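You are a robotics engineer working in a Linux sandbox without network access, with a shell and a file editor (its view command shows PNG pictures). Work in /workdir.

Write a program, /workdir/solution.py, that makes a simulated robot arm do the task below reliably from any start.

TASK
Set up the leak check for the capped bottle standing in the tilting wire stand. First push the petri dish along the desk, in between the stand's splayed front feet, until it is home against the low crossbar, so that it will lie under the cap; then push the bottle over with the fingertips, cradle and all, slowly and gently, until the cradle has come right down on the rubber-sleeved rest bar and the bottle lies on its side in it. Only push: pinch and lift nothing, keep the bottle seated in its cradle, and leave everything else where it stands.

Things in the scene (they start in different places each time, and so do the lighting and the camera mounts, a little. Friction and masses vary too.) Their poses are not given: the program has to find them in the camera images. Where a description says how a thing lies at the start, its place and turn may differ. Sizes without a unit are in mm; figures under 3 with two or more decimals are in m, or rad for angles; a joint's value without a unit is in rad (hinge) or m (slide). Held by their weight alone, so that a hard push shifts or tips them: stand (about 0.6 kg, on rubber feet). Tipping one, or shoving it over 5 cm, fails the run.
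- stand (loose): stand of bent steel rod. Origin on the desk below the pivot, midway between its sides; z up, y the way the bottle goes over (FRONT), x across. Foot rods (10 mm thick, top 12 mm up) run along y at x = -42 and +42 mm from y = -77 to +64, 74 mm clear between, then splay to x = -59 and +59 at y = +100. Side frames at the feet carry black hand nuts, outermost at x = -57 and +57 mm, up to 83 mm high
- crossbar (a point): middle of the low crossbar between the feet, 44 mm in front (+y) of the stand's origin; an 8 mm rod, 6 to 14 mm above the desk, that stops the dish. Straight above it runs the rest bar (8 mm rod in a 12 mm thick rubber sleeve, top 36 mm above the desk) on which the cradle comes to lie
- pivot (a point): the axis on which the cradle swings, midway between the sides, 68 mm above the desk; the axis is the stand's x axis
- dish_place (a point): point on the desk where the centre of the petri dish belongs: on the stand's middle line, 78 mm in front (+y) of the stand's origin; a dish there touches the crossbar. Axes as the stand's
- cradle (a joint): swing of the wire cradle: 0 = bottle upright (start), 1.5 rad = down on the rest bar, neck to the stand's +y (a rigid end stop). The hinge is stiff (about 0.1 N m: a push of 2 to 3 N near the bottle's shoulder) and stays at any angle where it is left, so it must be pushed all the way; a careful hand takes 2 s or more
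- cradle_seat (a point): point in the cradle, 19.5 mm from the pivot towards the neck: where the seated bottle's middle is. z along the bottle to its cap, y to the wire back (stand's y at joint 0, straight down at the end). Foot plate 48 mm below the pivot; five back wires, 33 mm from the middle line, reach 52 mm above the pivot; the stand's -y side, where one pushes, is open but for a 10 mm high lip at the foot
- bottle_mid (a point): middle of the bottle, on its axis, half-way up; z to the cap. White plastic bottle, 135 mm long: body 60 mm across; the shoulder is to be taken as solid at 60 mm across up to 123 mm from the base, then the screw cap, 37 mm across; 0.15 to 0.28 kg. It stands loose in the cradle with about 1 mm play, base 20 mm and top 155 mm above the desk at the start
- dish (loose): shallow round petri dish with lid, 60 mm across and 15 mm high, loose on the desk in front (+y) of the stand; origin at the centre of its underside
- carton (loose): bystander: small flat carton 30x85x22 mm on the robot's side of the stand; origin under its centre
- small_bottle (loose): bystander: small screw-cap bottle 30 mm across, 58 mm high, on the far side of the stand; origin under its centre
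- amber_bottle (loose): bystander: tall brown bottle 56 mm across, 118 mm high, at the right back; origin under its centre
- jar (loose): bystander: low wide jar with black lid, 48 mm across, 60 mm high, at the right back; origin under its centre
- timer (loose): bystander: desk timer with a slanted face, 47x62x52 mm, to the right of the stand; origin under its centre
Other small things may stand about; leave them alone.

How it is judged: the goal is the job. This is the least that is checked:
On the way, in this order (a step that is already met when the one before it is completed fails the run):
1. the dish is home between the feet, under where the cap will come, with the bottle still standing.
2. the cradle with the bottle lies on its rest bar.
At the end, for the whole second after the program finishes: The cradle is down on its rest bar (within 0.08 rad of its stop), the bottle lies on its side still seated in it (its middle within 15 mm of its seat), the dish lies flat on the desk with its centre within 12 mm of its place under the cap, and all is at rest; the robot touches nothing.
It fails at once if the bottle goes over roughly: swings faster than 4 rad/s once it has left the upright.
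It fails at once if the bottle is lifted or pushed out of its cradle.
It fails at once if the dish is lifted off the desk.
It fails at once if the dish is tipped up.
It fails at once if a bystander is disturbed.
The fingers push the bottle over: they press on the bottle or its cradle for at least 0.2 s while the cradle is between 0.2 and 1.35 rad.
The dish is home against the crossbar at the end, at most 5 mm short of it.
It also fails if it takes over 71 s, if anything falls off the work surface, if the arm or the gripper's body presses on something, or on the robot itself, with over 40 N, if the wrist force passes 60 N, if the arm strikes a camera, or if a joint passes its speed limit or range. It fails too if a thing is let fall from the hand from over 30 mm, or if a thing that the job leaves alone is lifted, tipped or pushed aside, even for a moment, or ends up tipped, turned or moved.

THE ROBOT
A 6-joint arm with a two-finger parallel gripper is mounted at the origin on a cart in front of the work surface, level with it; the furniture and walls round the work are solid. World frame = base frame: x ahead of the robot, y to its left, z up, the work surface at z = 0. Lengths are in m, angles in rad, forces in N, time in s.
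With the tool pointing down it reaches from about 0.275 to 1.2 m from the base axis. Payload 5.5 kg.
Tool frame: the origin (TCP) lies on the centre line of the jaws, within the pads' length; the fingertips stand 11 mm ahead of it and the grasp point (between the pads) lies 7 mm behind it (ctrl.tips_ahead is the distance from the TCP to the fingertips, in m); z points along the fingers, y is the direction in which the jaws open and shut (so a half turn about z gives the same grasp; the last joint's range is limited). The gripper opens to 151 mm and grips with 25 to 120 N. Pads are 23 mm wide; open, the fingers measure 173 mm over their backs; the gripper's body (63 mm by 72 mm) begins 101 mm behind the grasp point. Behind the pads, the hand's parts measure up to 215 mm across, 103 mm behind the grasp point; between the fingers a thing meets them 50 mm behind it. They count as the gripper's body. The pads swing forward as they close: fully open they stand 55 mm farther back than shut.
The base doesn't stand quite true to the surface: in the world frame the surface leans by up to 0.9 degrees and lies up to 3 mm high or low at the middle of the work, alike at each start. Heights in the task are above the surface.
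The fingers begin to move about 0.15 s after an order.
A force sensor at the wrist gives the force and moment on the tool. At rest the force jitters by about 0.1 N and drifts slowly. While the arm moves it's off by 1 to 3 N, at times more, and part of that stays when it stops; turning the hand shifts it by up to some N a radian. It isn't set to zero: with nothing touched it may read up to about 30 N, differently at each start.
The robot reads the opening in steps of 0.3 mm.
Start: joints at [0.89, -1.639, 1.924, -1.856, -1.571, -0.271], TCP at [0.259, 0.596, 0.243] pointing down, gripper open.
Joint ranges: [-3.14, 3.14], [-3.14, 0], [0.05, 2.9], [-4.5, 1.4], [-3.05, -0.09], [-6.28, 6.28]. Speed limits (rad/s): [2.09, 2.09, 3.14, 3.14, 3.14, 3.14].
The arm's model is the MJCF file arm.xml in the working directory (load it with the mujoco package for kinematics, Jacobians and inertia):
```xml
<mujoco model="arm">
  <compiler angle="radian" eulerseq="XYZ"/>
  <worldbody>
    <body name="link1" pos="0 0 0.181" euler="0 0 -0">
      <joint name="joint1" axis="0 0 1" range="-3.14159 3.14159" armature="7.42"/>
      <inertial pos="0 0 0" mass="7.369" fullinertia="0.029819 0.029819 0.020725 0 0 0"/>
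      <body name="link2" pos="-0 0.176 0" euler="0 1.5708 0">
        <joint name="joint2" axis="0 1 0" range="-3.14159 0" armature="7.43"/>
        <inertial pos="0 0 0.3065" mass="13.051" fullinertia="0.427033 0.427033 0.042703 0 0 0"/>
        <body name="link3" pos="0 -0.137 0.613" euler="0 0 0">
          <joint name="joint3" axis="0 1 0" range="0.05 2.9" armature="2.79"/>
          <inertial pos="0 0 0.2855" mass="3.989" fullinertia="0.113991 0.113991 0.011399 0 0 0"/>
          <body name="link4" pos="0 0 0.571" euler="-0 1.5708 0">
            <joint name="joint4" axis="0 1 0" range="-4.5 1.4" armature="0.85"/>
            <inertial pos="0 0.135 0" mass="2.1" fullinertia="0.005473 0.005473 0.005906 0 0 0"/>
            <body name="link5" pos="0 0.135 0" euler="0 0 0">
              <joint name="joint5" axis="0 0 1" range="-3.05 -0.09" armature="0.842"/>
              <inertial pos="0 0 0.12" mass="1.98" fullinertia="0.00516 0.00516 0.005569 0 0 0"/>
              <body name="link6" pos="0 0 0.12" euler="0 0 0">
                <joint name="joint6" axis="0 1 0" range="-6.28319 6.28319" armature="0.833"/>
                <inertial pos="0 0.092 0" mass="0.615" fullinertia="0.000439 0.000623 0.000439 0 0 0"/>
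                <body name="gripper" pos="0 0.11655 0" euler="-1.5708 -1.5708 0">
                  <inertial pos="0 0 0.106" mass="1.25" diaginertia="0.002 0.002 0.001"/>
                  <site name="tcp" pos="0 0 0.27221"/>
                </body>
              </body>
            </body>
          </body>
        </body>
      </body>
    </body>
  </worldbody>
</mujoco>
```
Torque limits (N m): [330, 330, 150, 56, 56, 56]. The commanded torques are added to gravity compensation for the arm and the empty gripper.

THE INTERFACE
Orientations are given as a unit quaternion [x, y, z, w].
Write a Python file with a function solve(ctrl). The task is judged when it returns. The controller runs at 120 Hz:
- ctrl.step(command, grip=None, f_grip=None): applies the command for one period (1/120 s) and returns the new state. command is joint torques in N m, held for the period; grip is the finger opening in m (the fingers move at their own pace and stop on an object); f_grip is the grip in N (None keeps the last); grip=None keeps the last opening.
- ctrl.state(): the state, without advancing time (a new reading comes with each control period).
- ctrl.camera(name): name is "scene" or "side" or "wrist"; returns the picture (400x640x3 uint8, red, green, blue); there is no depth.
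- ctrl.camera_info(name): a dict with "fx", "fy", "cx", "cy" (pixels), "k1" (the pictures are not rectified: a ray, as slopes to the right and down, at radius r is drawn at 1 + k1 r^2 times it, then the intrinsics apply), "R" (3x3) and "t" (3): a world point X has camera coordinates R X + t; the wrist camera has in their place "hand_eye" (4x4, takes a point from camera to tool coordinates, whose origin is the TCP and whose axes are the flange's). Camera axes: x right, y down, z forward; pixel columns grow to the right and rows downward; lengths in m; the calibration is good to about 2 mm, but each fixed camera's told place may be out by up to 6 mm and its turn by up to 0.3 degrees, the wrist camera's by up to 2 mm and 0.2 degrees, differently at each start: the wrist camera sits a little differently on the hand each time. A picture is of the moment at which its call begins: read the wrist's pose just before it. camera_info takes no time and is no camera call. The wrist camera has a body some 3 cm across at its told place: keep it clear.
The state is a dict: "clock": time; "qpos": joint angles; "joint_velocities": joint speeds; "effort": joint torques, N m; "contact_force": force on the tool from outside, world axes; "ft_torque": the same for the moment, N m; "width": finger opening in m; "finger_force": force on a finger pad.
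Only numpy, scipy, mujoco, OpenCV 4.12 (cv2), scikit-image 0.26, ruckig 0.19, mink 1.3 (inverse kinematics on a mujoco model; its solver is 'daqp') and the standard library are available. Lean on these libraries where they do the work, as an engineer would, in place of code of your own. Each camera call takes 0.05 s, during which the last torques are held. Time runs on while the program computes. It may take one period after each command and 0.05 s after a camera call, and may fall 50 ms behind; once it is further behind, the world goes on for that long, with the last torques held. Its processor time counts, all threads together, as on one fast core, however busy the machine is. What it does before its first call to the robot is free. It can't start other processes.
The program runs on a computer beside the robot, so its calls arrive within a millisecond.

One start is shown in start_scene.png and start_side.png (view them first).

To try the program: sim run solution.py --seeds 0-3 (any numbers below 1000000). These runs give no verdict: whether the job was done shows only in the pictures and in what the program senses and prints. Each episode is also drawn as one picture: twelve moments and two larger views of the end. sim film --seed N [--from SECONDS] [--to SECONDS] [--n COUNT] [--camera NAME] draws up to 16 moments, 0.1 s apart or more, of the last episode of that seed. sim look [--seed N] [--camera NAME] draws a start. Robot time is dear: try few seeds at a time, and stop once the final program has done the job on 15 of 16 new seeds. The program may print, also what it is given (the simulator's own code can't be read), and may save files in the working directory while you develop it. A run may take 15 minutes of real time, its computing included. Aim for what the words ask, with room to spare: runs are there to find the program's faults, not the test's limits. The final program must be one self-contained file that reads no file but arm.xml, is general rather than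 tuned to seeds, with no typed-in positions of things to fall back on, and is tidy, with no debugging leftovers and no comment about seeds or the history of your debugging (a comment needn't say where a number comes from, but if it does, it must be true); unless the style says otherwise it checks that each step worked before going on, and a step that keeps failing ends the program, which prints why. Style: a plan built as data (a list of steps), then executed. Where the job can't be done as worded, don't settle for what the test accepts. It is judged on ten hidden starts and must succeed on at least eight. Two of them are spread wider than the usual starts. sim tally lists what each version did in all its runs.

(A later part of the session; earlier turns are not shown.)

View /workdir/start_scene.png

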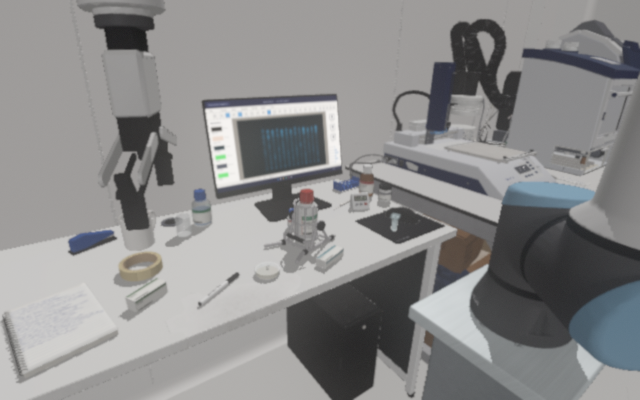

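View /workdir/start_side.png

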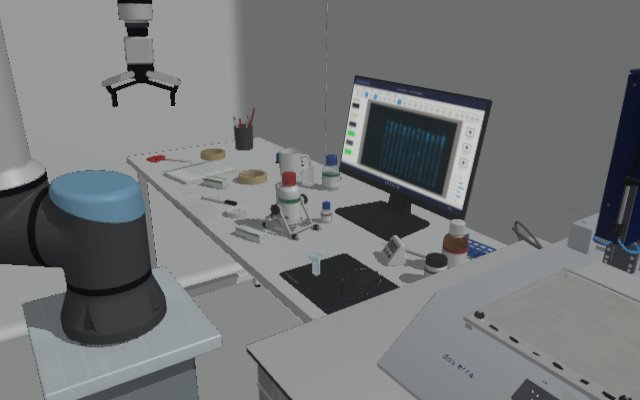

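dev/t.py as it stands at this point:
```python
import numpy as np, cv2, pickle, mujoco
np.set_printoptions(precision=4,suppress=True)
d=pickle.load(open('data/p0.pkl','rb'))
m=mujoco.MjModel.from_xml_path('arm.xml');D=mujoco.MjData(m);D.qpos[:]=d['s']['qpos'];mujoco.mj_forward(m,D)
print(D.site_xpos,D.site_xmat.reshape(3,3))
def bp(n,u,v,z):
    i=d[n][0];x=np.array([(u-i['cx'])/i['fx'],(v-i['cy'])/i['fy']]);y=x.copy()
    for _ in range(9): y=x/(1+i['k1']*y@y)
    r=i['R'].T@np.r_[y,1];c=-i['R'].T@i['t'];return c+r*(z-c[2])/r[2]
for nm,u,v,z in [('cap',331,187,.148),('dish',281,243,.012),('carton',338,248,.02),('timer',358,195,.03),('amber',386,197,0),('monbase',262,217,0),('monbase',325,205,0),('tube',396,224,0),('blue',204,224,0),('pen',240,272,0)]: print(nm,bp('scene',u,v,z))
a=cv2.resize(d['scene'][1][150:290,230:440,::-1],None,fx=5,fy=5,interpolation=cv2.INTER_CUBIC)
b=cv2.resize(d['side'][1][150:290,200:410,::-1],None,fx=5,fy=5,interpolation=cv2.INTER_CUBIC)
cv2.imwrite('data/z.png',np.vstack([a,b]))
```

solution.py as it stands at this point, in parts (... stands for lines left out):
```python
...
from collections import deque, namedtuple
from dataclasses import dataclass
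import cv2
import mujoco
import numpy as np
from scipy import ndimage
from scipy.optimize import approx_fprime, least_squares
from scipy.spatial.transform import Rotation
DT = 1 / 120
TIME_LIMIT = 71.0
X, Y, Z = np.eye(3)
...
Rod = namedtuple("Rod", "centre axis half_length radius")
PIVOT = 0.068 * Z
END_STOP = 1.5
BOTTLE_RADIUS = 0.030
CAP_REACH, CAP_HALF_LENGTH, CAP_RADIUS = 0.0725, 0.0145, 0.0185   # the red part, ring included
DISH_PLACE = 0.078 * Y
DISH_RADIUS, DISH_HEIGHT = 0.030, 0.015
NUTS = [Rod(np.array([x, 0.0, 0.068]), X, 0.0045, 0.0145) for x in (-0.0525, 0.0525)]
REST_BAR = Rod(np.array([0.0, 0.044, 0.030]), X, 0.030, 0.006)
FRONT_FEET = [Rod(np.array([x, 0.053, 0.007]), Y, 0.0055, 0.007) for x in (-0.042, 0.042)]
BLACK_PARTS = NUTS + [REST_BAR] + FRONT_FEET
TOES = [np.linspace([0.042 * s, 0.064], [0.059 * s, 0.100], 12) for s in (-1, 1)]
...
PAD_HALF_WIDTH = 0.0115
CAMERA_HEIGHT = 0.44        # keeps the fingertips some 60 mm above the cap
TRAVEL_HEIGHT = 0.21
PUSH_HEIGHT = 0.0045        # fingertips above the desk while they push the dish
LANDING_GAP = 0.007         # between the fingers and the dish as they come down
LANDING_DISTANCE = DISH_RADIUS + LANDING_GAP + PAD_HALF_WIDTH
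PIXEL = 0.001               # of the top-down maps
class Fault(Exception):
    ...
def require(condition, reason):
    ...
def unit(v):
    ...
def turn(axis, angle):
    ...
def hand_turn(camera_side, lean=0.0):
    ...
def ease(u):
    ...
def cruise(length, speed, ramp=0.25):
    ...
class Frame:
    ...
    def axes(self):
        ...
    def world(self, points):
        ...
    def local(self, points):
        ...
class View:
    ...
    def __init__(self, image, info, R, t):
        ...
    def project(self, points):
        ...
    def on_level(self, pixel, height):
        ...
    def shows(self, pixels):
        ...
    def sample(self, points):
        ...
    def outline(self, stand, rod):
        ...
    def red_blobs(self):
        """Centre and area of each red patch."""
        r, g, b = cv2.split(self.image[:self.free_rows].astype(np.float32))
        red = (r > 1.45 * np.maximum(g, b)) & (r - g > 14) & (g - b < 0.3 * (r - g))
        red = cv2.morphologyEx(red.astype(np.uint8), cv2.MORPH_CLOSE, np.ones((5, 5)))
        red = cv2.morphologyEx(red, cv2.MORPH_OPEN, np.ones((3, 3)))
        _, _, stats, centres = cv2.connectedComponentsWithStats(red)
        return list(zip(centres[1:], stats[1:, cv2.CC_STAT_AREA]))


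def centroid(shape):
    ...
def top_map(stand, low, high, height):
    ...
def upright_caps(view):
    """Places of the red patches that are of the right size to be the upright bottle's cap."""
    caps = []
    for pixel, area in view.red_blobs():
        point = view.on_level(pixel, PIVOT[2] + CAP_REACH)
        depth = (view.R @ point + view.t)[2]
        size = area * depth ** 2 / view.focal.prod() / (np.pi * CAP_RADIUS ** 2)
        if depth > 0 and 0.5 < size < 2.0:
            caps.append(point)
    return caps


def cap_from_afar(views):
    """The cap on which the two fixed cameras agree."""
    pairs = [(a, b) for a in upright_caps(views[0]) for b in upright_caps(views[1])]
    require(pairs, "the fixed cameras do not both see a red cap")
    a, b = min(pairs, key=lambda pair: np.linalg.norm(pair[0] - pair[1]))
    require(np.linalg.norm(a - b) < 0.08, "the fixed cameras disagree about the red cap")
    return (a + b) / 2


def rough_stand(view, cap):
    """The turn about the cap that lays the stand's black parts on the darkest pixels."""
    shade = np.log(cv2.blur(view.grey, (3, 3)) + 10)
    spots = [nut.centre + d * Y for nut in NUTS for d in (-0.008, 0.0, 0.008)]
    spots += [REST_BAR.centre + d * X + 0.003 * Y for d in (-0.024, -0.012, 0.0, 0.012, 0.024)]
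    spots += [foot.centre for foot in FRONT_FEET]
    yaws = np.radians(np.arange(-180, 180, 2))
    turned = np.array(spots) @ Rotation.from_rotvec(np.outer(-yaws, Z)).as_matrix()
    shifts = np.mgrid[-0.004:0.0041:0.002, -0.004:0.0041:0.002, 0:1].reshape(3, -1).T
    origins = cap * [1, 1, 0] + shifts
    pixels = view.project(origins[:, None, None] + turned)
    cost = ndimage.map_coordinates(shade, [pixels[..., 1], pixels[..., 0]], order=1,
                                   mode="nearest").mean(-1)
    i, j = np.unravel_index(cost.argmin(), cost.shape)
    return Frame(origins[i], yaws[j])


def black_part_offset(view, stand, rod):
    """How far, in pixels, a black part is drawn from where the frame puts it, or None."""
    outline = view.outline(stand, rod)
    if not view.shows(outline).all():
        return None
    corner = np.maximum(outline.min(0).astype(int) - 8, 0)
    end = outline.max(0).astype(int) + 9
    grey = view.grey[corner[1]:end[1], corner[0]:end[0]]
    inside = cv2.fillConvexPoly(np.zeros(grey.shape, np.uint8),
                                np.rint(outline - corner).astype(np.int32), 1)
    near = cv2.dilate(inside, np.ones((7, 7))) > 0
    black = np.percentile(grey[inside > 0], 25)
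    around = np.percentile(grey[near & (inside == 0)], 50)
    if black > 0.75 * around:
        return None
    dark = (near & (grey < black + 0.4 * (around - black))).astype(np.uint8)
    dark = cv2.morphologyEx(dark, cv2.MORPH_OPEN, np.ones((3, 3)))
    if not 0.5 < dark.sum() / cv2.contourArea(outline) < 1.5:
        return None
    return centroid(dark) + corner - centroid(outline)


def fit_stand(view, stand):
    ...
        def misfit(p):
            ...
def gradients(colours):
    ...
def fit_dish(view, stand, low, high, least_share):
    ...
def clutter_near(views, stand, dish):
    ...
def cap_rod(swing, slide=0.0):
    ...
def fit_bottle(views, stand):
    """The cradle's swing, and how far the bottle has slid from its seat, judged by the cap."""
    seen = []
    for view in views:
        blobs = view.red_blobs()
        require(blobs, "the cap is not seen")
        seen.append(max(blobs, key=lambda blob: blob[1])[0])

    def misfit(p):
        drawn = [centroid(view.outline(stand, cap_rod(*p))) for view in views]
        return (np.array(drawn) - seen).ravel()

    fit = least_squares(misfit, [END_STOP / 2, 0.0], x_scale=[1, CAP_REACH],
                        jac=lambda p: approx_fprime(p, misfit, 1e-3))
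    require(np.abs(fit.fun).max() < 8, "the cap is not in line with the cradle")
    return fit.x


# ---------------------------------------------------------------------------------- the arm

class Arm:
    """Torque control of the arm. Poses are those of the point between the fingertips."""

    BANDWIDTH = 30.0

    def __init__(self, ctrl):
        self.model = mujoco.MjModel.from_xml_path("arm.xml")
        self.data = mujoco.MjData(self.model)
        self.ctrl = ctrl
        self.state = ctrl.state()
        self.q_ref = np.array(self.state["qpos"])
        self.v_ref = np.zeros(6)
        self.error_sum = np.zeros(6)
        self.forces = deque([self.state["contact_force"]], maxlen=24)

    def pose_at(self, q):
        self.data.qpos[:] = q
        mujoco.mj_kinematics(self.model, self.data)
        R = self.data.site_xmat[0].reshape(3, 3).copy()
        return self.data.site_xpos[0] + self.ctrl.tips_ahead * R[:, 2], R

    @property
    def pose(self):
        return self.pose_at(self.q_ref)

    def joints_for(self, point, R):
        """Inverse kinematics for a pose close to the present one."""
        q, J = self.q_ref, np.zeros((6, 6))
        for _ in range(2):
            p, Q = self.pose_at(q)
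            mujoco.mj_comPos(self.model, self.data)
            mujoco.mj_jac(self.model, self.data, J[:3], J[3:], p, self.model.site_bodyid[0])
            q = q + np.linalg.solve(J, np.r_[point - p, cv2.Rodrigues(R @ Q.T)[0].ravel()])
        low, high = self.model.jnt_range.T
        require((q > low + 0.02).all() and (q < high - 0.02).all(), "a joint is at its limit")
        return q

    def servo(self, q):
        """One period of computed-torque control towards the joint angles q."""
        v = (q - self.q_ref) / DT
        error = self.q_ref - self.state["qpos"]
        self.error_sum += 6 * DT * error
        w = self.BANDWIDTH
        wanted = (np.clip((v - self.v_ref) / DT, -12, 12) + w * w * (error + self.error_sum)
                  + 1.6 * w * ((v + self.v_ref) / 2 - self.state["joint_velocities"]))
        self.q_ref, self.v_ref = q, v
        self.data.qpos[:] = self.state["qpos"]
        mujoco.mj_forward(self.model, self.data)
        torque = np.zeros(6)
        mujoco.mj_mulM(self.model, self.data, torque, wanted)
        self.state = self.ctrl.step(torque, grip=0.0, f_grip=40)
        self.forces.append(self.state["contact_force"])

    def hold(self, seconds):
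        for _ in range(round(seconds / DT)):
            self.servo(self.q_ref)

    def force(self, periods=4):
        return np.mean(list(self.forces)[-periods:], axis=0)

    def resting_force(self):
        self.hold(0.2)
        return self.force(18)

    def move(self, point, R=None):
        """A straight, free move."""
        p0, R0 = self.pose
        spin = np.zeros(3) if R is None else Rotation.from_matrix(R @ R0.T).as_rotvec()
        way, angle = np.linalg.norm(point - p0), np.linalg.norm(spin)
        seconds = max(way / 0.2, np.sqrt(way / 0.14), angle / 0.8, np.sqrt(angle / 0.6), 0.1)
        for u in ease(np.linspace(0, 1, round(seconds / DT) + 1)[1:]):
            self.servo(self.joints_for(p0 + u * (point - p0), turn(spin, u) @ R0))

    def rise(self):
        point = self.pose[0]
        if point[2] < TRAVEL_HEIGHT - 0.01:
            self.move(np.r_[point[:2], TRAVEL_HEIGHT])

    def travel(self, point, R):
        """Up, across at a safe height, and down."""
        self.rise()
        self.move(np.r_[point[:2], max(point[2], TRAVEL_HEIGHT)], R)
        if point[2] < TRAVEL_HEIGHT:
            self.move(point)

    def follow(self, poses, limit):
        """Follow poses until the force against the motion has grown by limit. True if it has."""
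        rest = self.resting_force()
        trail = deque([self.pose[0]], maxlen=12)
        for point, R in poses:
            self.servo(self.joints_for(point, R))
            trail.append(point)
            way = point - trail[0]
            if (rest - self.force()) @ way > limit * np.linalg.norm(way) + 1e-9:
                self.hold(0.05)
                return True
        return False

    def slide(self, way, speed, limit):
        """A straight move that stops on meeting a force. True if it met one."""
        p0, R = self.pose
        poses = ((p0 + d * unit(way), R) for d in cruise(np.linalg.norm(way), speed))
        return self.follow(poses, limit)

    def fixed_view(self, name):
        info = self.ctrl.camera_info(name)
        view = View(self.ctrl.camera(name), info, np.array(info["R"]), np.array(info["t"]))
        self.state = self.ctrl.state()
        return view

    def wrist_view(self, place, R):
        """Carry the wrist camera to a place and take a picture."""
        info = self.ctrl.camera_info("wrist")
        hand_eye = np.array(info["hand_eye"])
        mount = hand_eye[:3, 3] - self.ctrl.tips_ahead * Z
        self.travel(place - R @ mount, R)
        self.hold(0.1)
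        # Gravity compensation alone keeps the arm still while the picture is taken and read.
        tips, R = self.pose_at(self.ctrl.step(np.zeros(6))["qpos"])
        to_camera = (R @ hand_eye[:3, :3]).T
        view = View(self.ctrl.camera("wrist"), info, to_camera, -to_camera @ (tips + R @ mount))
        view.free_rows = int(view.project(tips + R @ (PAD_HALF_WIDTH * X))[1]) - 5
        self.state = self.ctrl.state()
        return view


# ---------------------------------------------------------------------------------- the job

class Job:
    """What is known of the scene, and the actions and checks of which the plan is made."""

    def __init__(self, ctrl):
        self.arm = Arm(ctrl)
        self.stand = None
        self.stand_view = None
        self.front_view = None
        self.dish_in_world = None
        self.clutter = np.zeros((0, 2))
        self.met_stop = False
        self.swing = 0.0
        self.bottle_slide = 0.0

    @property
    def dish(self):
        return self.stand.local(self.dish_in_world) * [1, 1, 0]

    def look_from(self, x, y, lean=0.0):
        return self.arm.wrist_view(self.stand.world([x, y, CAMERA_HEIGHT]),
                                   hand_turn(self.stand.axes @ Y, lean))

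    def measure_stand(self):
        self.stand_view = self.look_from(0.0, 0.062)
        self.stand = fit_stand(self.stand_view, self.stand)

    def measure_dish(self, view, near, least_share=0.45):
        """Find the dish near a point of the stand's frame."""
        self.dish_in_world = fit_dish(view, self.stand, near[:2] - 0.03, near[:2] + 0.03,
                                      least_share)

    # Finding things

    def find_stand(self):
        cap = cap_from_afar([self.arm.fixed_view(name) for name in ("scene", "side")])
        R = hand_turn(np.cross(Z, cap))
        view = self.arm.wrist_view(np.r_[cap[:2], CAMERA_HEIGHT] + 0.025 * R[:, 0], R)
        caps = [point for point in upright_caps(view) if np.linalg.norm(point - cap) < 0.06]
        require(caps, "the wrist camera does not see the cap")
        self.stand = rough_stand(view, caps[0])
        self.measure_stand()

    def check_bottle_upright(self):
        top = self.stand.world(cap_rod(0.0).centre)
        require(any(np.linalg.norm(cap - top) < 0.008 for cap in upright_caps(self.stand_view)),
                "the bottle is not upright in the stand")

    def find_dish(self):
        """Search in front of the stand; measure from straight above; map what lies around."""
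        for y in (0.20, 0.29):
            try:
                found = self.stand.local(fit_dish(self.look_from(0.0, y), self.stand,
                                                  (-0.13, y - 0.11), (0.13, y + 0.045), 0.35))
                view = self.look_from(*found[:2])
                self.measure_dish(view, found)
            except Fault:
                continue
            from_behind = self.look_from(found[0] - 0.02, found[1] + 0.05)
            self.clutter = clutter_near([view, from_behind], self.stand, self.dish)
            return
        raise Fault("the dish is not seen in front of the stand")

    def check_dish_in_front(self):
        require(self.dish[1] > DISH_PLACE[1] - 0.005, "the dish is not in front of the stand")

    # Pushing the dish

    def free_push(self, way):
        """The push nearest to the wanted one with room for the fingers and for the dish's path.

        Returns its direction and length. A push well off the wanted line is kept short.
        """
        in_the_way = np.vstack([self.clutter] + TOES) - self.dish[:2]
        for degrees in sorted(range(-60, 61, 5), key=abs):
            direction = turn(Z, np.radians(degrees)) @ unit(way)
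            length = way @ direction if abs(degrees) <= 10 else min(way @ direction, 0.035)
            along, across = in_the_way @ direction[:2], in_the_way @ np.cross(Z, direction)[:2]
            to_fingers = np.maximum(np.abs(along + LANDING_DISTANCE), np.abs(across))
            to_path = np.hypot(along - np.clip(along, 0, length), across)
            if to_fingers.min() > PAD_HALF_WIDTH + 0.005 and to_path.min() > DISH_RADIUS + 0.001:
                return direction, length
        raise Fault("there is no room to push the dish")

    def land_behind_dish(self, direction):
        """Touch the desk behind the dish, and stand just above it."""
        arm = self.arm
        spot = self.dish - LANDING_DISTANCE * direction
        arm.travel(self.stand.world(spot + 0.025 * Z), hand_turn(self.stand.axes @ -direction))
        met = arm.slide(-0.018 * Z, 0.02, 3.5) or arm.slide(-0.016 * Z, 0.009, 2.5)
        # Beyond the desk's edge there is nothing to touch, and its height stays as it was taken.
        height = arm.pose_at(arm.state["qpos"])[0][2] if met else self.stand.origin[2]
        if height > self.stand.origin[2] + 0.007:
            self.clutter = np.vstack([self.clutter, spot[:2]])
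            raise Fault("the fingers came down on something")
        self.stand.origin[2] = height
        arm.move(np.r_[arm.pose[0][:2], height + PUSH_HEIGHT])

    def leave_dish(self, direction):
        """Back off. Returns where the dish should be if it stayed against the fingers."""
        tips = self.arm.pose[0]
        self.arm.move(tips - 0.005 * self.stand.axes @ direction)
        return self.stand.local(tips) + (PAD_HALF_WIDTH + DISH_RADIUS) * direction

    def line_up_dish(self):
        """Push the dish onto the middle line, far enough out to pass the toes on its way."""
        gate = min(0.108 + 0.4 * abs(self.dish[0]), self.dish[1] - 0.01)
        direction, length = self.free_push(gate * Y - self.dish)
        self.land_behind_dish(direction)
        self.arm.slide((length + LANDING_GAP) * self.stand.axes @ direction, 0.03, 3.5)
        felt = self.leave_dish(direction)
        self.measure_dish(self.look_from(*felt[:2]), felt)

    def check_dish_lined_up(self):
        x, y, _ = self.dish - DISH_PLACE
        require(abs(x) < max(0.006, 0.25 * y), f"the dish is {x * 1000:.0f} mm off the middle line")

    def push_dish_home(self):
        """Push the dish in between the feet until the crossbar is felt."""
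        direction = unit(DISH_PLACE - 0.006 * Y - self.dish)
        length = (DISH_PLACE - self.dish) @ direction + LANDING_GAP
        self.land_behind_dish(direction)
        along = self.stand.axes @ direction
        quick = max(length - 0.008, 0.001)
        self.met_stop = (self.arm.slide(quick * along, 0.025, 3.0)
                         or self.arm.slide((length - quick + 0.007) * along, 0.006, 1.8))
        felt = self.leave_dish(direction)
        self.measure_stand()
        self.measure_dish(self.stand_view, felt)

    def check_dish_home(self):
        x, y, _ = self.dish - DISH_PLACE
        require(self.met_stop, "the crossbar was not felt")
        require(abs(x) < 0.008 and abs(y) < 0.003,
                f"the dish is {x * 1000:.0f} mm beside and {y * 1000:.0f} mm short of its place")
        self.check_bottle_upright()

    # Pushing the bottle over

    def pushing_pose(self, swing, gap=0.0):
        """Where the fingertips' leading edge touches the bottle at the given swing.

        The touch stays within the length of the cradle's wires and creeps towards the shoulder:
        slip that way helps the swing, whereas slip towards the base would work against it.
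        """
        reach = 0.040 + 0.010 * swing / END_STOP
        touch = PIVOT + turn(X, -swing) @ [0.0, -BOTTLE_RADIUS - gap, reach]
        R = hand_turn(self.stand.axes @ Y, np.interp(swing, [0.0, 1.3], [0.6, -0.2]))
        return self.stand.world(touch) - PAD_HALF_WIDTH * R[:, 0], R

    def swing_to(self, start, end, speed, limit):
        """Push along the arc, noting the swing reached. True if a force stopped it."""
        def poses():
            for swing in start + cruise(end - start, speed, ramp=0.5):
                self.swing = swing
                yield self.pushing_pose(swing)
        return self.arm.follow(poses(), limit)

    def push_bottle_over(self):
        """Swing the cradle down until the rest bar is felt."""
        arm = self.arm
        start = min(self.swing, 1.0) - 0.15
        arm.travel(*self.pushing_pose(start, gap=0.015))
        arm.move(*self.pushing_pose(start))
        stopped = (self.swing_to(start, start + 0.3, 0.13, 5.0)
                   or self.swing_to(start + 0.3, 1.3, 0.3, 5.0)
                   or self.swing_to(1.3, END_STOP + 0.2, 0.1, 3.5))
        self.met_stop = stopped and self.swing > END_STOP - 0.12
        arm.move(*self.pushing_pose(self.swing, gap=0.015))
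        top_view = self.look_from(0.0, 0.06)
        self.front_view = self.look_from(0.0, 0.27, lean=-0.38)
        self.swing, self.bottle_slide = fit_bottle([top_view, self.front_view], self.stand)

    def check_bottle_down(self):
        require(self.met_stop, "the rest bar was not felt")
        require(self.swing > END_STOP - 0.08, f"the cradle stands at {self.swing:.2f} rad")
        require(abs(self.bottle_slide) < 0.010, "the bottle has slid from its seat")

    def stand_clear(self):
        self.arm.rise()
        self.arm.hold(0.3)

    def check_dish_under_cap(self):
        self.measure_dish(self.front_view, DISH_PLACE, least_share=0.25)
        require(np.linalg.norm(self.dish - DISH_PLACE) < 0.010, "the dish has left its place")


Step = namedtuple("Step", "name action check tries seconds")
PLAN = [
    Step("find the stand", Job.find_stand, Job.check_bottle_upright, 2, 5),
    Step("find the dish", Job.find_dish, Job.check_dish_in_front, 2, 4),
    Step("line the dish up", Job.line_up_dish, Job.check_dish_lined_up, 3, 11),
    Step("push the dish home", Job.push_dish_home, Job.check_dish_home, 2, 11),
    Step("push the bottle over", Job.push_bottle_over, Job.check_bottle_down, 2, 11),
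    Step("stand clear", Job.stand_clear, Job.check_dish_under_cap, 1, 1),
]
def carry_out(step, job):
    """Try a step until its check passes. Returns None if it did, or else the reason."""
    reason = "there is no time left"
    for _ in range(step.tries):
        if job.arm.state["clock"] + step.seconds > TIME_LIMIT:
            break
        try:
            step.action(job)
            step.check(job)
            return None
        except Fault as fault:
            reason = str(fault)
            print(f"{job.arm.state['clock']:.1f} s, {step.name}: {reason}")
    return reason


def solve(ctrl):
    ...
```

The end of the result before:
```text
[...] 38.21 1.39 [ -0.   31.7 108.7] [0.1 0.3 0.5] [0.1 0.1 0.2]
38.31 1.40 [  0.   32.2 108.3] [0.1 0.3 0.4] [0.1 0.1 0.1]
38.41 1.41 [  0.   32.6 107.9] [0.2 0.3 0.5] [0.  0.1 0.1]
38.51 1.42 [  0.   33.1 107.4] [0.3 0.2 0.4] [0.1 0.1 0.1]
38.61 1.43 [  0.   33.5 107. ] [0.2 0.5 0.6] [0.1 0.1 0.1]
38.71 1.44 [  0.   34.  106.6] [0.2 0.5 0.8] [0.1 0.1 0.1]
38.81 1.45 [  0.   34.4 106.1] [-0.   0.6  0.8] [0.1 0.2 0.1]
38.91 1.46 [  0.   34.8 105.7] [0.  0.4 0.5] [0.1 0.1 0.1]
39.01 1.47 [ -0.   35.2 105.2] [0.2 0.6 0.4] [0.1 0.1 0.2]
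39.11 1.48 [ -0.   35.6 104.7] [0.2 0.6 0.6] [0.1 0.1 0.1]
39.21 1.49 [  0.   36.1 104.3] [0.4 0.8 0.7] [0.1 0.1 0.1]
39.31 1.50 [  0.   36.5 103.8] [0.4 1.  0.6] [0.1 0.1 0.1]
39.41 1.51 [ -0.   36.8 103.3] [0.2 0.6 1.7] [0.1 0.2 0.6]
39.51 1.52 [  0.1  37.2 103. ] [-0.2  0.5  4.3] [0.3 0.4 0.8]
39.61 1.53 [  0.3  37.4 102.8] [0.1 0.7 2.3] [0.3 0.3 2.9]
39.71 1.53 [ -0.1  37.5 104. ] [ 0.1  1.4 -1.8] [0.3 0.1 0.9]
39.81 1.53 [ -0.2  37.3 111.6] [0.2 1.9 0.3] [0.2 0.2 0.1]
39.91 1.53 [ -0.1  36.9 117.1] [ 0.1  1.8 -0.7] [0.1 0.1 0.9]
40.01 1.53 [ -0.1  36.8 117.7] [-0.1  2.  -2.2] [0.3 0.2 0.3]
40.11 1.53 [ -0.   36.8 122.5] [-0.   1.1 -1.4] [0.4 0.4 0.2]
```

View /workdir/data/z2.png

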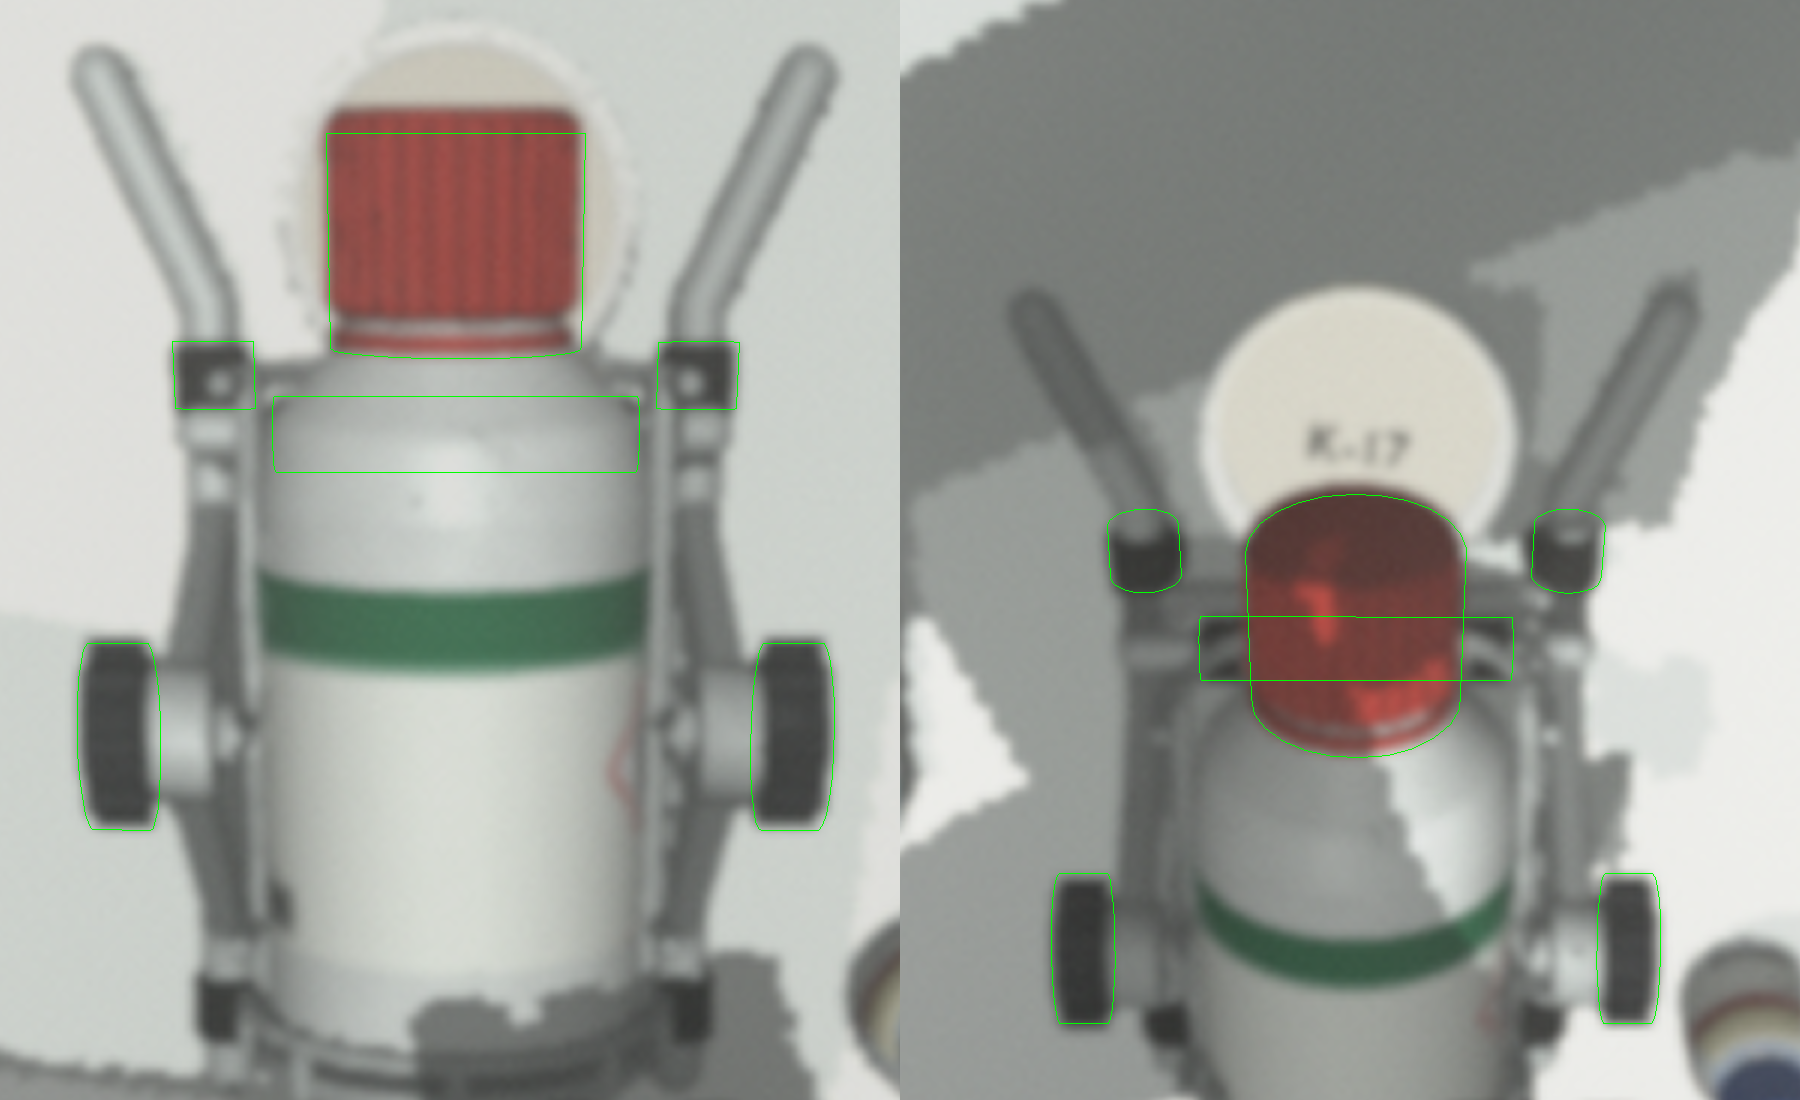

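```bash
cd /workdir; for s in $(seq 200 229); do sim look --seed $s --camera scene; sim look --seed $s --camera side; done > data/looks.txt; cat > dev/m.py <<'E'
import sys,pickle,glob,os,types;sys.path.insert(0,'.')
import numpy as np,cv2
np.set_printoptions(precision=2,suppress=True,linewidth=200)
src=open('solution.py').read()
def mod(s):
    m=types.ModuleType('m');sys.modules['m']=m;exec(s,m.__dict__);return m
d=pickle.load(open('data/p0.pkl','rb'))
F=[l.split()[-1] for l in open('data/looks.txt')]
for th in ('1.45','1.3'):
    S=mod(src.replace('r > 1.45 *','r > %s *'%th));print(th)
    for k,n in enumerate(('scene','side')):
        out=[]
        for f in F[k::2]:
            i=d[n][0];v=S.View(cv2.imread(f)[...,::-1],i,i['R'],i['t']);o=[]
            for px,a in v.red_blobs():
                p=v.on_level(px,.14)
                if abs(p[0]-.5)<.15 and abs(p[1]-.17)<.17: o.append(a*(v.R@p+v.t)[2]**2/v.focal.prod()/(np.pi*.0185**2))
            out.append(max(o+[0]))
        print(n,np.array(out))
    for f in sorted(glob.glob('data/r_*'),key=os.path.getmtime):
        V,L=pickle.load(open(f,'rb'));st=S.Frame(*V[-1]['stand'])
        W=[S.View(v['img'],v,v['R'],v['t']) for v in V]
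        for w,v in zip(W,V): w.free_rows=v['rows']
        def size(v):
            px,a=max(v.red_blobs(),key=lambda b:b[1]);p=v.on_level(px,.14);return a*(v.R@p+v.t)[2]**2/v.focal.prod()/(np.pi*.0185**2)
        print(f,'%.3f %.4f'%tuple(S.fit_bottle(W[-2:],st)),'%.2f %.2f'%(size(W[0]),size(W[1])),'upright err %.1f'%(1e3*np.linalg.norm(S.upright_caps(W[1])[0]-st.world(S.cap_rod(0).centre))))
S=mod(src.replace("    if not 0.5 < dark.sum()","    Q.append((black/around,dark.sum()/cv2.contourArea(outline)))\n    if not 0.5 < dark.sum()").replace("    if black > 0.75 * around:\n","    if black > 0.75 * around:\n        Q.append((9,9))\n"))
for f in sorted(glob.glob('data/r_*'),key=os.path.getmtime):
    V,L=pickle.load(open(f,'rb'));st=S.Frame(*V[-1]['stand'])
    v=V[1];w=S.View(v['img'],v,v['R'],v['t']);S.Q=[]
    o=[S.black_part_offset(w,st,r) for r in S.BLACK_PARTS];print(np.array(S.Q).T.ravel(),'%.2f'%np.sqrt(np.mean(np.square([x for x in o if x is not None]))))
E
python dev/m.py
```

```text
1.45
scene [0.98 1.21 1.02 1.14 1.22 1.04 0.98 0.83 0.96 0.94 1.15 0.93 0.85 0.92 0.89 1.   0.99 1.02 1.03 0.85 1.08 1.05 1.29 1.12 0.93 1.22 1.23 1.21 0.94 0.85]
side [0.96 0.69 1.08 1.01 0.96 1.11 0.98 1.02 1.07 1.01 1.03 0.93 0.86 0.95 0.31 0.12 1.09 1.13 1.1  1.03 1.04 0.79 1.15 1.12 0.97 1.03 1.1  0.77 1.04 0.98]
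data/r_453_165.pkl 1.484 0.0011 1.09 1.11 upright err 1.6
data/r_489_257.pkl 1.480 0.0009 1.06 1.10 upright err 0.6
data/r_496_184.pkl 1.468 0.0034 1.05 1.10 upright err 1.4
data/r_445_247.pkl 1.481 0.0033 1.04 1.10 upright err 0.7
data/r_486_191.pkl 1.477 0.0015 1.07 1.12 upright err 1.6
data/r_534_121.pkl 1.475 0.0014 1.07 1.11 upright err 1.4
data/r_479_275.pkl 1.463 0.0022 1.07 1.12 upright err 0.4
data/r_509_104.pkl 1.428 0.0025 1.03 1.08 upright err 2.0
1.3
scene [1.06 1.3  1.09 1.29 1.32 1.15 1.14 0.93 1.09 1.01 1.21 1.07 1.02 0.96 0.92 1.1  1.11 1.11 1.14 0.98 1.13 1.11 1.35 1.19 1.01 1.31 1.31 1.33 1.1  1.1 ]
side [1.06 1.   1.15 1.11 1.   1.19 1.05 1.11 1.13 1.12 1.12 0.99 1.05 1.02 1.05 0.23 1.23 1.15 1.12 1.13 1.1  0.92 1.2  1.18 1.15 1.06 1.13 0.98 1.08 1.05]
data/r_453_165.pkl 1.486 0.0010 1.12 1.13 upright err 1.6
data/r_489_257.pkl 1.475 0.0010 1.08 1.12 upright err 0.5
data/r_496_184.pkl 1.469 0.0033 1.08 1.13 upright err 1.4
data/r_445_247.pkl 1.476 0.0035 1.07 1.13 upright err 0.7
data/r_486_191.pkl 1.473 0.0018 1.09 1.15 upright err 1.6
data/r_534_121.pkl 1.476 0.0012 1.09 1.13 upright err 1.4
data/r_479_275.pkl 1.467 0.0019 1.10 1.15 upright err 0.4
data/r_509_104.pkl 1.461 0.0023 1.06 1.11 upright err 2.0
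[0.14 0.14 0.2  0.18 0.18 0.75 0.77 0.9  0.79 0.83] 0.42
[0.14 0.15 0.14 0.19 0.17 0.78 0.83 0.85 0.87 0.86] 0.78
[0.26 0.23 0.37 0.42 0.39 0.91 0.87 0.84 0.81 0.86] 0.78
[0.36 0.32 0.35 0.34 0.39 0.77 0.77 0.91 0.98 0.88] 0.60
[0.18 0.15 0.16 0.16 0.16 0.76 0.75 0.91 0.83 0.85] 0.37
[0.15 0.15 0.14 0.14 0.15 0.77 0.77 0.91 0.81 0.84] 0.49
[0.14 0.25 0.15 0.19 0.18 0.75 0.7  0.86 0.82 0.81] 0.44
[0.36 0.33 0.42 0.4  0.42 0.8  0.8  0.94 0.93 0.87] 0.45
```

```bash
cd /workdir; python - <<'E'
import cv2,numpy as np
F=[l.split()[-1] for l in open('data/looks.txt')]
cv2.imwrite('data/z.png',np.vstack([np.hstack([cv2.imread(F[2*k]),cv2.imread(F[2*k+1])]) for k in (14,15)]))
E
```

View /workdir/data/z.png

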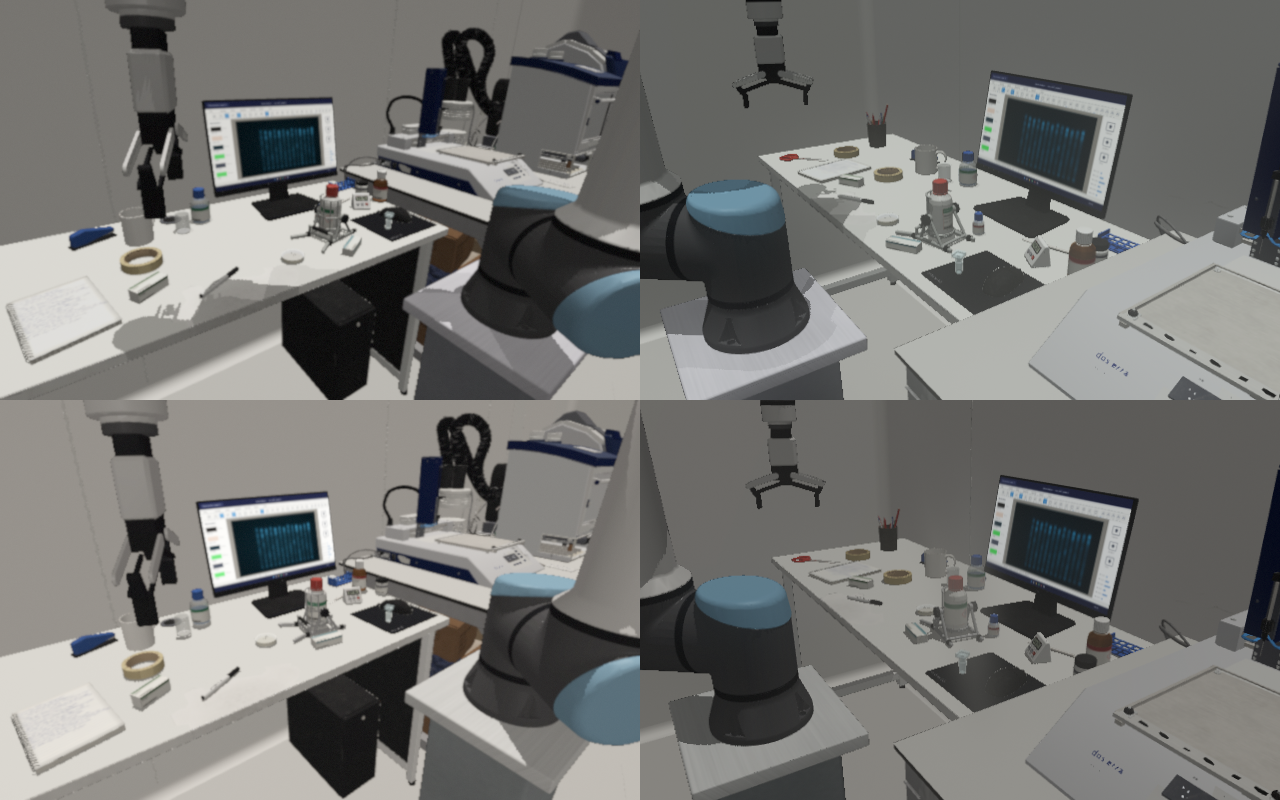

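```bash
cd /workdir; python - <<'E'
s=open('solution.py').read()
def rep(a,b):
    global s
    assert s.count(a)==1,a
    s=s.replace(a,b)
rep('''        """Centre and area of each red patch."""''','''        """Centre and area of each red patch, by colour differences, which outlast glare."""''')
rep("red = (r > 1.45 * np.maximum(g, b)) & (r - g > 14) & (g - b < 0.3 * (r - g))","red = r - g - 1.5 * np.abs(g - b) > 4 + 0.08 * g")
rep("0.5 < size < 2.0","0.5 < size < 2.2")
a=s.index("def cap_from_afar"); b=s.index("def rough_stand")
s=s[:a]+'''def caps_from_afar(views):
    """Caps on which the two fixed cameras agree; failing that, those that one sees close by."""
    first, second = map(upright_caps, views)
    agreed = [(a + b) / 2 for a in first for b in second if np.linalg.norm(a - b) < 0.06]
    return agreed or [cap for cap in first + second if 0.3 < np.linalg.norm(cap[:2]) < 0.7]


'''+s[b:]
rep('''        cap = cap_from_afar([self.arm.fixed_view(name) for name in ("scene", "side")])
''','''        caps = caps_from_afar([self.arm.fixed_view(name) for name in ("scene", "side")])
        require(caps, "the fixed cameras do not see the red cap")
        cap = caps[self.attempt % len(caps)]
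''')
rep("if black > 0.75 * around:","if around - black < 8:")
rep("        self.stand = None\n","        self.attempt = 0\n        self.stand = None\n")
rep('''        return self.arm.wrist_view(self.stand.world([x, y, CAMERA_HEIGHT]),
''','''        """A wrist view from over a point of the stand's frame; a retry stands a little aside."""
        return self.arm.wrist_view(self.stand.world([x + 0.015 * self.attempt, y, CAMERA_HEIGHT]),
''')
rep('''    for _ in range(step.tries):
''','''    for attempt in range(step.tries):
        job.attempt = attempt
''')
rep("Job.check_bottle_upright, 2, 5","Job.check_bottle_upright, 3, 5")
open('solution.py','w').write(s)
m=open('dev/m.py').read()
m=m.replace("for th in ('1.45','1.3'):","for th in ('',):").replace('"    if black > 0.75 * around:\\n","    if black > 0.75 * around:\\n','"    if around - black < 8:\\n","    if around - black < 8:\\n')
m=m.replace("out.append(max(o+[0]))","out.append(max(o+[0]));ex=[np.round(c[:2],2) for c in S.upright_caps(v) if not(abs(c[0]-.5)<.15 and abs(c[1]-.17)<.17)];E+=ex").replace("        out=[]","        out=[];E=[]").replace("print(n,np.array(out))","print(n,np.array(out),'others',len(E),np.unique(np.round(E,1),axis=0).tolist())")
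open('dev/m.py','w').write(m)
E
for s in $(seq 230 269); do sim look --seed $s --camera scene; sim look --seed $s --camera side; done >> data/looks.txt; python dev/m.py
```

```text

scene [1.21 1.4  1.28 1.41 1.47 1.3  1.33 1.1  1.26 1.14 1.34 1.29 1.17 1.07 1.02 1.13 1.29 1.21 1.24 1.12 1.29 1.31 1.4  1.23 1.1  1.41 1.43 1.46 1.18 1.19 1.16 1.39 1.08 1.15 1.24 1.22 1.18 1.11 1.31
 1.25 1.09 1.24 1.06 1.33 1.23 1.28 1.4  1.24 1.19 1.08 1.02 1.24 1.08 0.83 1.03 1.31 1.29 1.26 1.23 1.2  1.24 1.17 1.36 1.05 1.35 1.01 1.14 1.3  1.36 1.28] others 0 []
side [1.11 1.12 1.22 1.15 1.04 1.22 1.08 1.23 1.24 1.2  1.18 1.05 1.17 1.09 1.23 0.91 1.26 1.22 1.15 1.15 1.21 1.08 1.25 1.23 1.17 1.11 1.13 1.1  1.09 1.09 1.05 1.23 1.14 1.23 1.16 1.24 1.31 1.23 1.22
 1.18 1.18 1.28 1.21 1.16 1.19 1.17 1.21 1.23 1.21 1.19 1.13 1.18 1.1  1.26 1.17 1.22 1.13 1.15 1.18 1.05 1.25 1.13 1.17 1.01 1.14 1.18 1.19 0.   1.18 1.18] others 136 [[0.2, 0.4], [0.2, 0.5], [0.3, 0.4], [0.3, 0.5], [0.3, 0.6], [0.4, -0.0], [0.5, 0.6], [0.6, 0.5], [0.6, 0.6], [0.6, 0.7], [0.6, 0.8], [0.7, 0.7], [0.7, 0.8]]
data/r_453_165.pkl 1.487 0.0008 1.15 1.17 upright err 1.5
data/r_489_257.pkl 1.472 0.0010 1.11 1.15 upright err 0.6
data/r_496_184.pkl 1.467 0.0032 1.11 1.16 upright err 1.4
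data/r_445_247.pkl 1.478 0.0032 1.11 1.16 upright err 0.7
data/r_486_191.pkl 1.478 0.0016 1.11 1.17 upright err 1.5
data/r_534_121.pkl 1.474 0.0012 1.11 1.16 upright err 1.4
data/r_479_275.pkl 1.465 0.0019 1.11 1.17 upright err 0.4
data/r_509_104.pkl 1.470 0.0019 1.10 1.15 upright err 2.0
[0.14 0.14 0.2  0.18 0.18 0.75 0.77 0.9  0.79 0.83] 0.42
[0.14 0.15 0.14 0.19 0.17 0.78 0.83 0.85 0.87 0.86] 0.78
[0.26 0.23 0.37 0.42 0.39 0.91 0.87 0.84 0.81 0.86] 0.78
[0.36 0.32 0.35 0.34 0.39 0.77 0.77 0.91 0.98 0.88] 0.60
[0.18 0.15 0.16 0.16 0.16 0.76 0.75 0.91 0.83 0.85] 0.37
[0.15 0.15 0.14 0.14 0.15 0.77 0.77 0.91 0.81 0.84] 0.49
[0.14 0.25 0.15 0.19 0.18 0.75 0.7  0.86 0.82 0.81] 0.44
[0.36 0.33 0.42 0.4  0.42 0.8  0.8  0.94 0.93 0.87] 0.45
```

```bash
cd /workdir; python - <<'E'
import cv2,numpy as np
F=[l.split()[-1] for l in open('data/looks.txt')]
cv2.imwrite('data/z.png',np.vstack([np.hstack([cv2.imread(F[2*k]),cv2.imread(F[2*k+1])]) for k in (67,53)]))
s=open('solution.py').read()
a='''        blobs = view.red_blobs()
'''
assert s.count(a)==1
s=s.replace(a,'''        blobs = [(pixel, area) for pixel, area in view.red_blobs()
                 if np.linalg.norm(stand.local(view.on_level(pixel, 0.1))[:2]) < 0.13]
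''')
open('solution.py','w').write(s)
E
```

View /workdir/data/z.png

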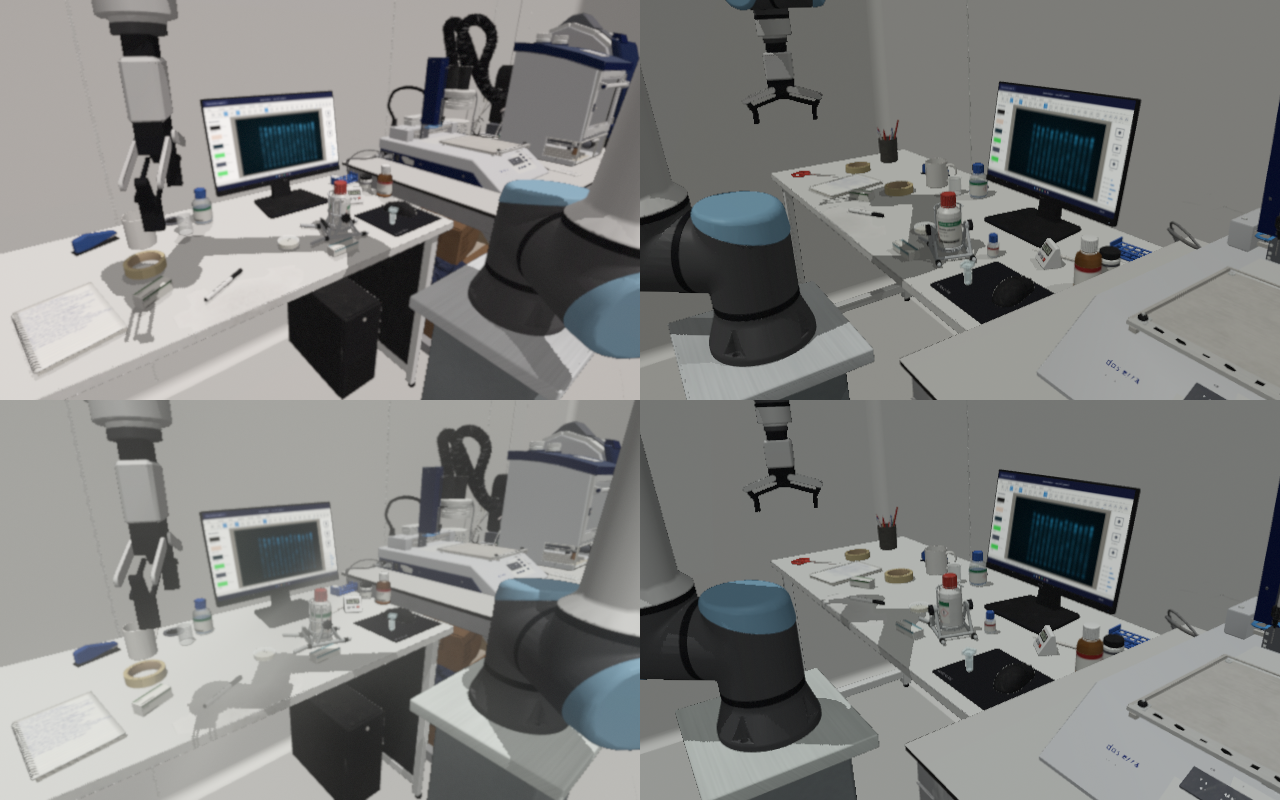

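```bash
cd /workdir; cat > dev/gl.py <<'E'
import sys,pickle,glob,os;sys.path.insert(0,'.')
from solution import *
np.set_printoptions(precision=1,suppress=True,linewidth=200);rng=np.random.default_rng(0)
for f in sorted(glob.glob('data/r_*'),key=os.path.getmtime)[1:]:
  V,L=pickle.load(open(f,'rb'));st=Frame(*V[2]['stand']);ref=None
  for a in (0,.5,.7):
    W=[]
    for v in V:
        im=v['img'].astype(float)
        if a: im=cv2.GaussianBlur(im,(0,0),.8)*(1-a)+a*190+rng.normal(0,1.5,im.shape)
        w=View(im.clip(0,255).astype(np.uint8),v,v['R'],v['t']);w.free_rows=v['rows'];W.append(w)
    out=[]
    def tr(fn):
        try: out.append(np.round(fn(),1).tolist())
        except (Fault,IndexError) as e: out.append('FAIL '+str(e))
    def stand():
        s=fit_stand(W[1],rough_stand(W[0],upright_caps(W[0])[0]));return np.r_[(s.origin-st.origin)[:2]*1e3,np.degrees(s.yaw-st.yaw)]
    tr(stand);tr(lambda:1e3*np.linalg.norm(upright_caps(W[1])[0]-st.world(cap_rod(0).centre)))
    tr(lambda:st.local(fit_dish(W[2],st,(-.13,.09),(.13,.245),.35))[:2]*1e3)
    c=st.local(W[3].place)[:2];tr(lambda:st.local(fit_dish(W[3],st,c-.03,c+.03,.45))[:2]*1e3)
    c=DISH_PLACE[:2];k=-5 if '479_275' in f else -3
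    tr(lambda:st.local(fit_dish(W[k],st,c-.03,c+.03,.45))[:2]*1e3);tr(lambda:fit_bottle(W[-2:],st)*[100,1e3])
    print(f[5:],a,*out)
E
python dev/gl.py
```

```text
r_489_257.pkl 0 [-0.0, 0.0, 0.0] 0.5 [11.6, 178.5] [12.9, 178.2] [0.0, 78.4] [146.7, 1.1]
r_489_257.pkl 0.5 [0.1, -0.1, -0.0] 0.3 [12.1, 178.7] [12.3, 178.8] [-0.0, 78.5] [145.6, 1.3]
r_489_257.pkl 0.7 [0.0, -0.0, -0.0] 1.7 FAIL the dish is not seen [12.2, 179.4] [-0.4, 78.6] [136.5, 4.1]
r_496_184.pkl 0 [-0.0, 0.0, 0.0] 0.4 [-5.8, 171.7] [-5.6, 171.5] [-1.4, 78.2] [145.0, 3.4]
r_496_184.pkl 0.5 [-0.0, -0.0, -0.1] 0.6 [-0.5, 181.3] [-6.4, 170.6] [-1.3, 78.0] [144.7, 3.5]
r_496_184.pkl 0.7 [0.0, 0.1, -0.2] 1.7 [0.7, 182.6] FAIL the dish is not seen [-0.7, 78.2] [130.4, 5.6]
r_445_247.pkl 0 [-0.0, -0.0, -0.0] 0.4 [9.2, 189.9] [9.3, 189.9] [1.0, 79.0] [146.9, 3.3]
r_445_247.pkl 0.5 [-0.1, -0.1, -0.0] 0.2 [9.5, 189.6] [9.3, 189.7] [0.8, 78.8] [146.7, 3.5]
r_445_247.pkl 0.7 [0.1, -0.1, -0.0] 1.0 [9.6, 189.3] [9.6, 189.3] [1.0, 78.6] [133.3, 5.3]
r_486_191.pkl 0 [0.0, 0.0, 0.0] 0.7 [-45.3, 174.5] [-47.7, 171.1] [-2.2, 78.4] [145.9, 2.0]
r_486_191.pkl 0.5 [-0.0, 0.1, 0.1] 0.6 [-45.3, 174.4] [-46.9, 171.2] [-1.1, 79.4] [145.2, 2.2]
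r_486_191.pkl 0.7 [0.1, 0.1, 0.1] 0.8 [-44.9, 172.4] FAIL the dish is not seen FAIL the dish is not seen [143.7, 2.4]
r_534_121.pkl 0 [-0.0, -0.0, 0.0] 0.5 [-49.5, 175.5] [-50.3, 172.4] [-1.0, 77.7] [145.6, 1.5]
r_534_121.pkl 0.5 [-0.1, -0.0, -0.0] 0.3 [-51.7, 174.5] [-50.9, 172.4] [-0.8, 78.3] [145.3, 1.5]
r_534_121.pkl 0.7 [-0.1, -0.0, -0.0] 0.6 [-51.2, 174.4] FAIL the dish is not seen FAIL the dish is not seen [145.3, 2.0]
r_479_275.pkl 0 [0.0, 0.0, -0.0] 0.5 [-23.6, 159.3] [-23.2, 160.3] [-1.0, 79.4] [146.3, 2.1]
r_479_275.pkl 0.5 [0.0, 0.1, 0.1] 0.3 [-23.2, 159.3] [-23.0, 160.0] [-0.7, 79.3] [145.6, 2.3]
r_479_275.pkl 0.7 [0.0, 0.1, 0.0] 0.3 [-23.0, 159.3] FAIL the dish is not seen [-0.7, 79.1] [143.7, 2.7]
r_509_104.pkl 0 [0.0, -0.0, -0.0] 0.8 [-7.9, 169.5] [-7.7, 170.5] [-1.2, 77.4] [144.4, 2.1]
r_509_104.pkl 0.5 [0.1, 0.0, -0.1] 0.6 [-7.4, 169.1] [-7.3, 170.7] FAIL the dish is not seen [141.6, 2.8]
r_509_104.pkl 0.7 [0.1, -0.0, -0.1] 0.9 FAIL the dish is not seen FAIL the dish is not seen FAIL the dish is not seen [126.5, 6.4]
```

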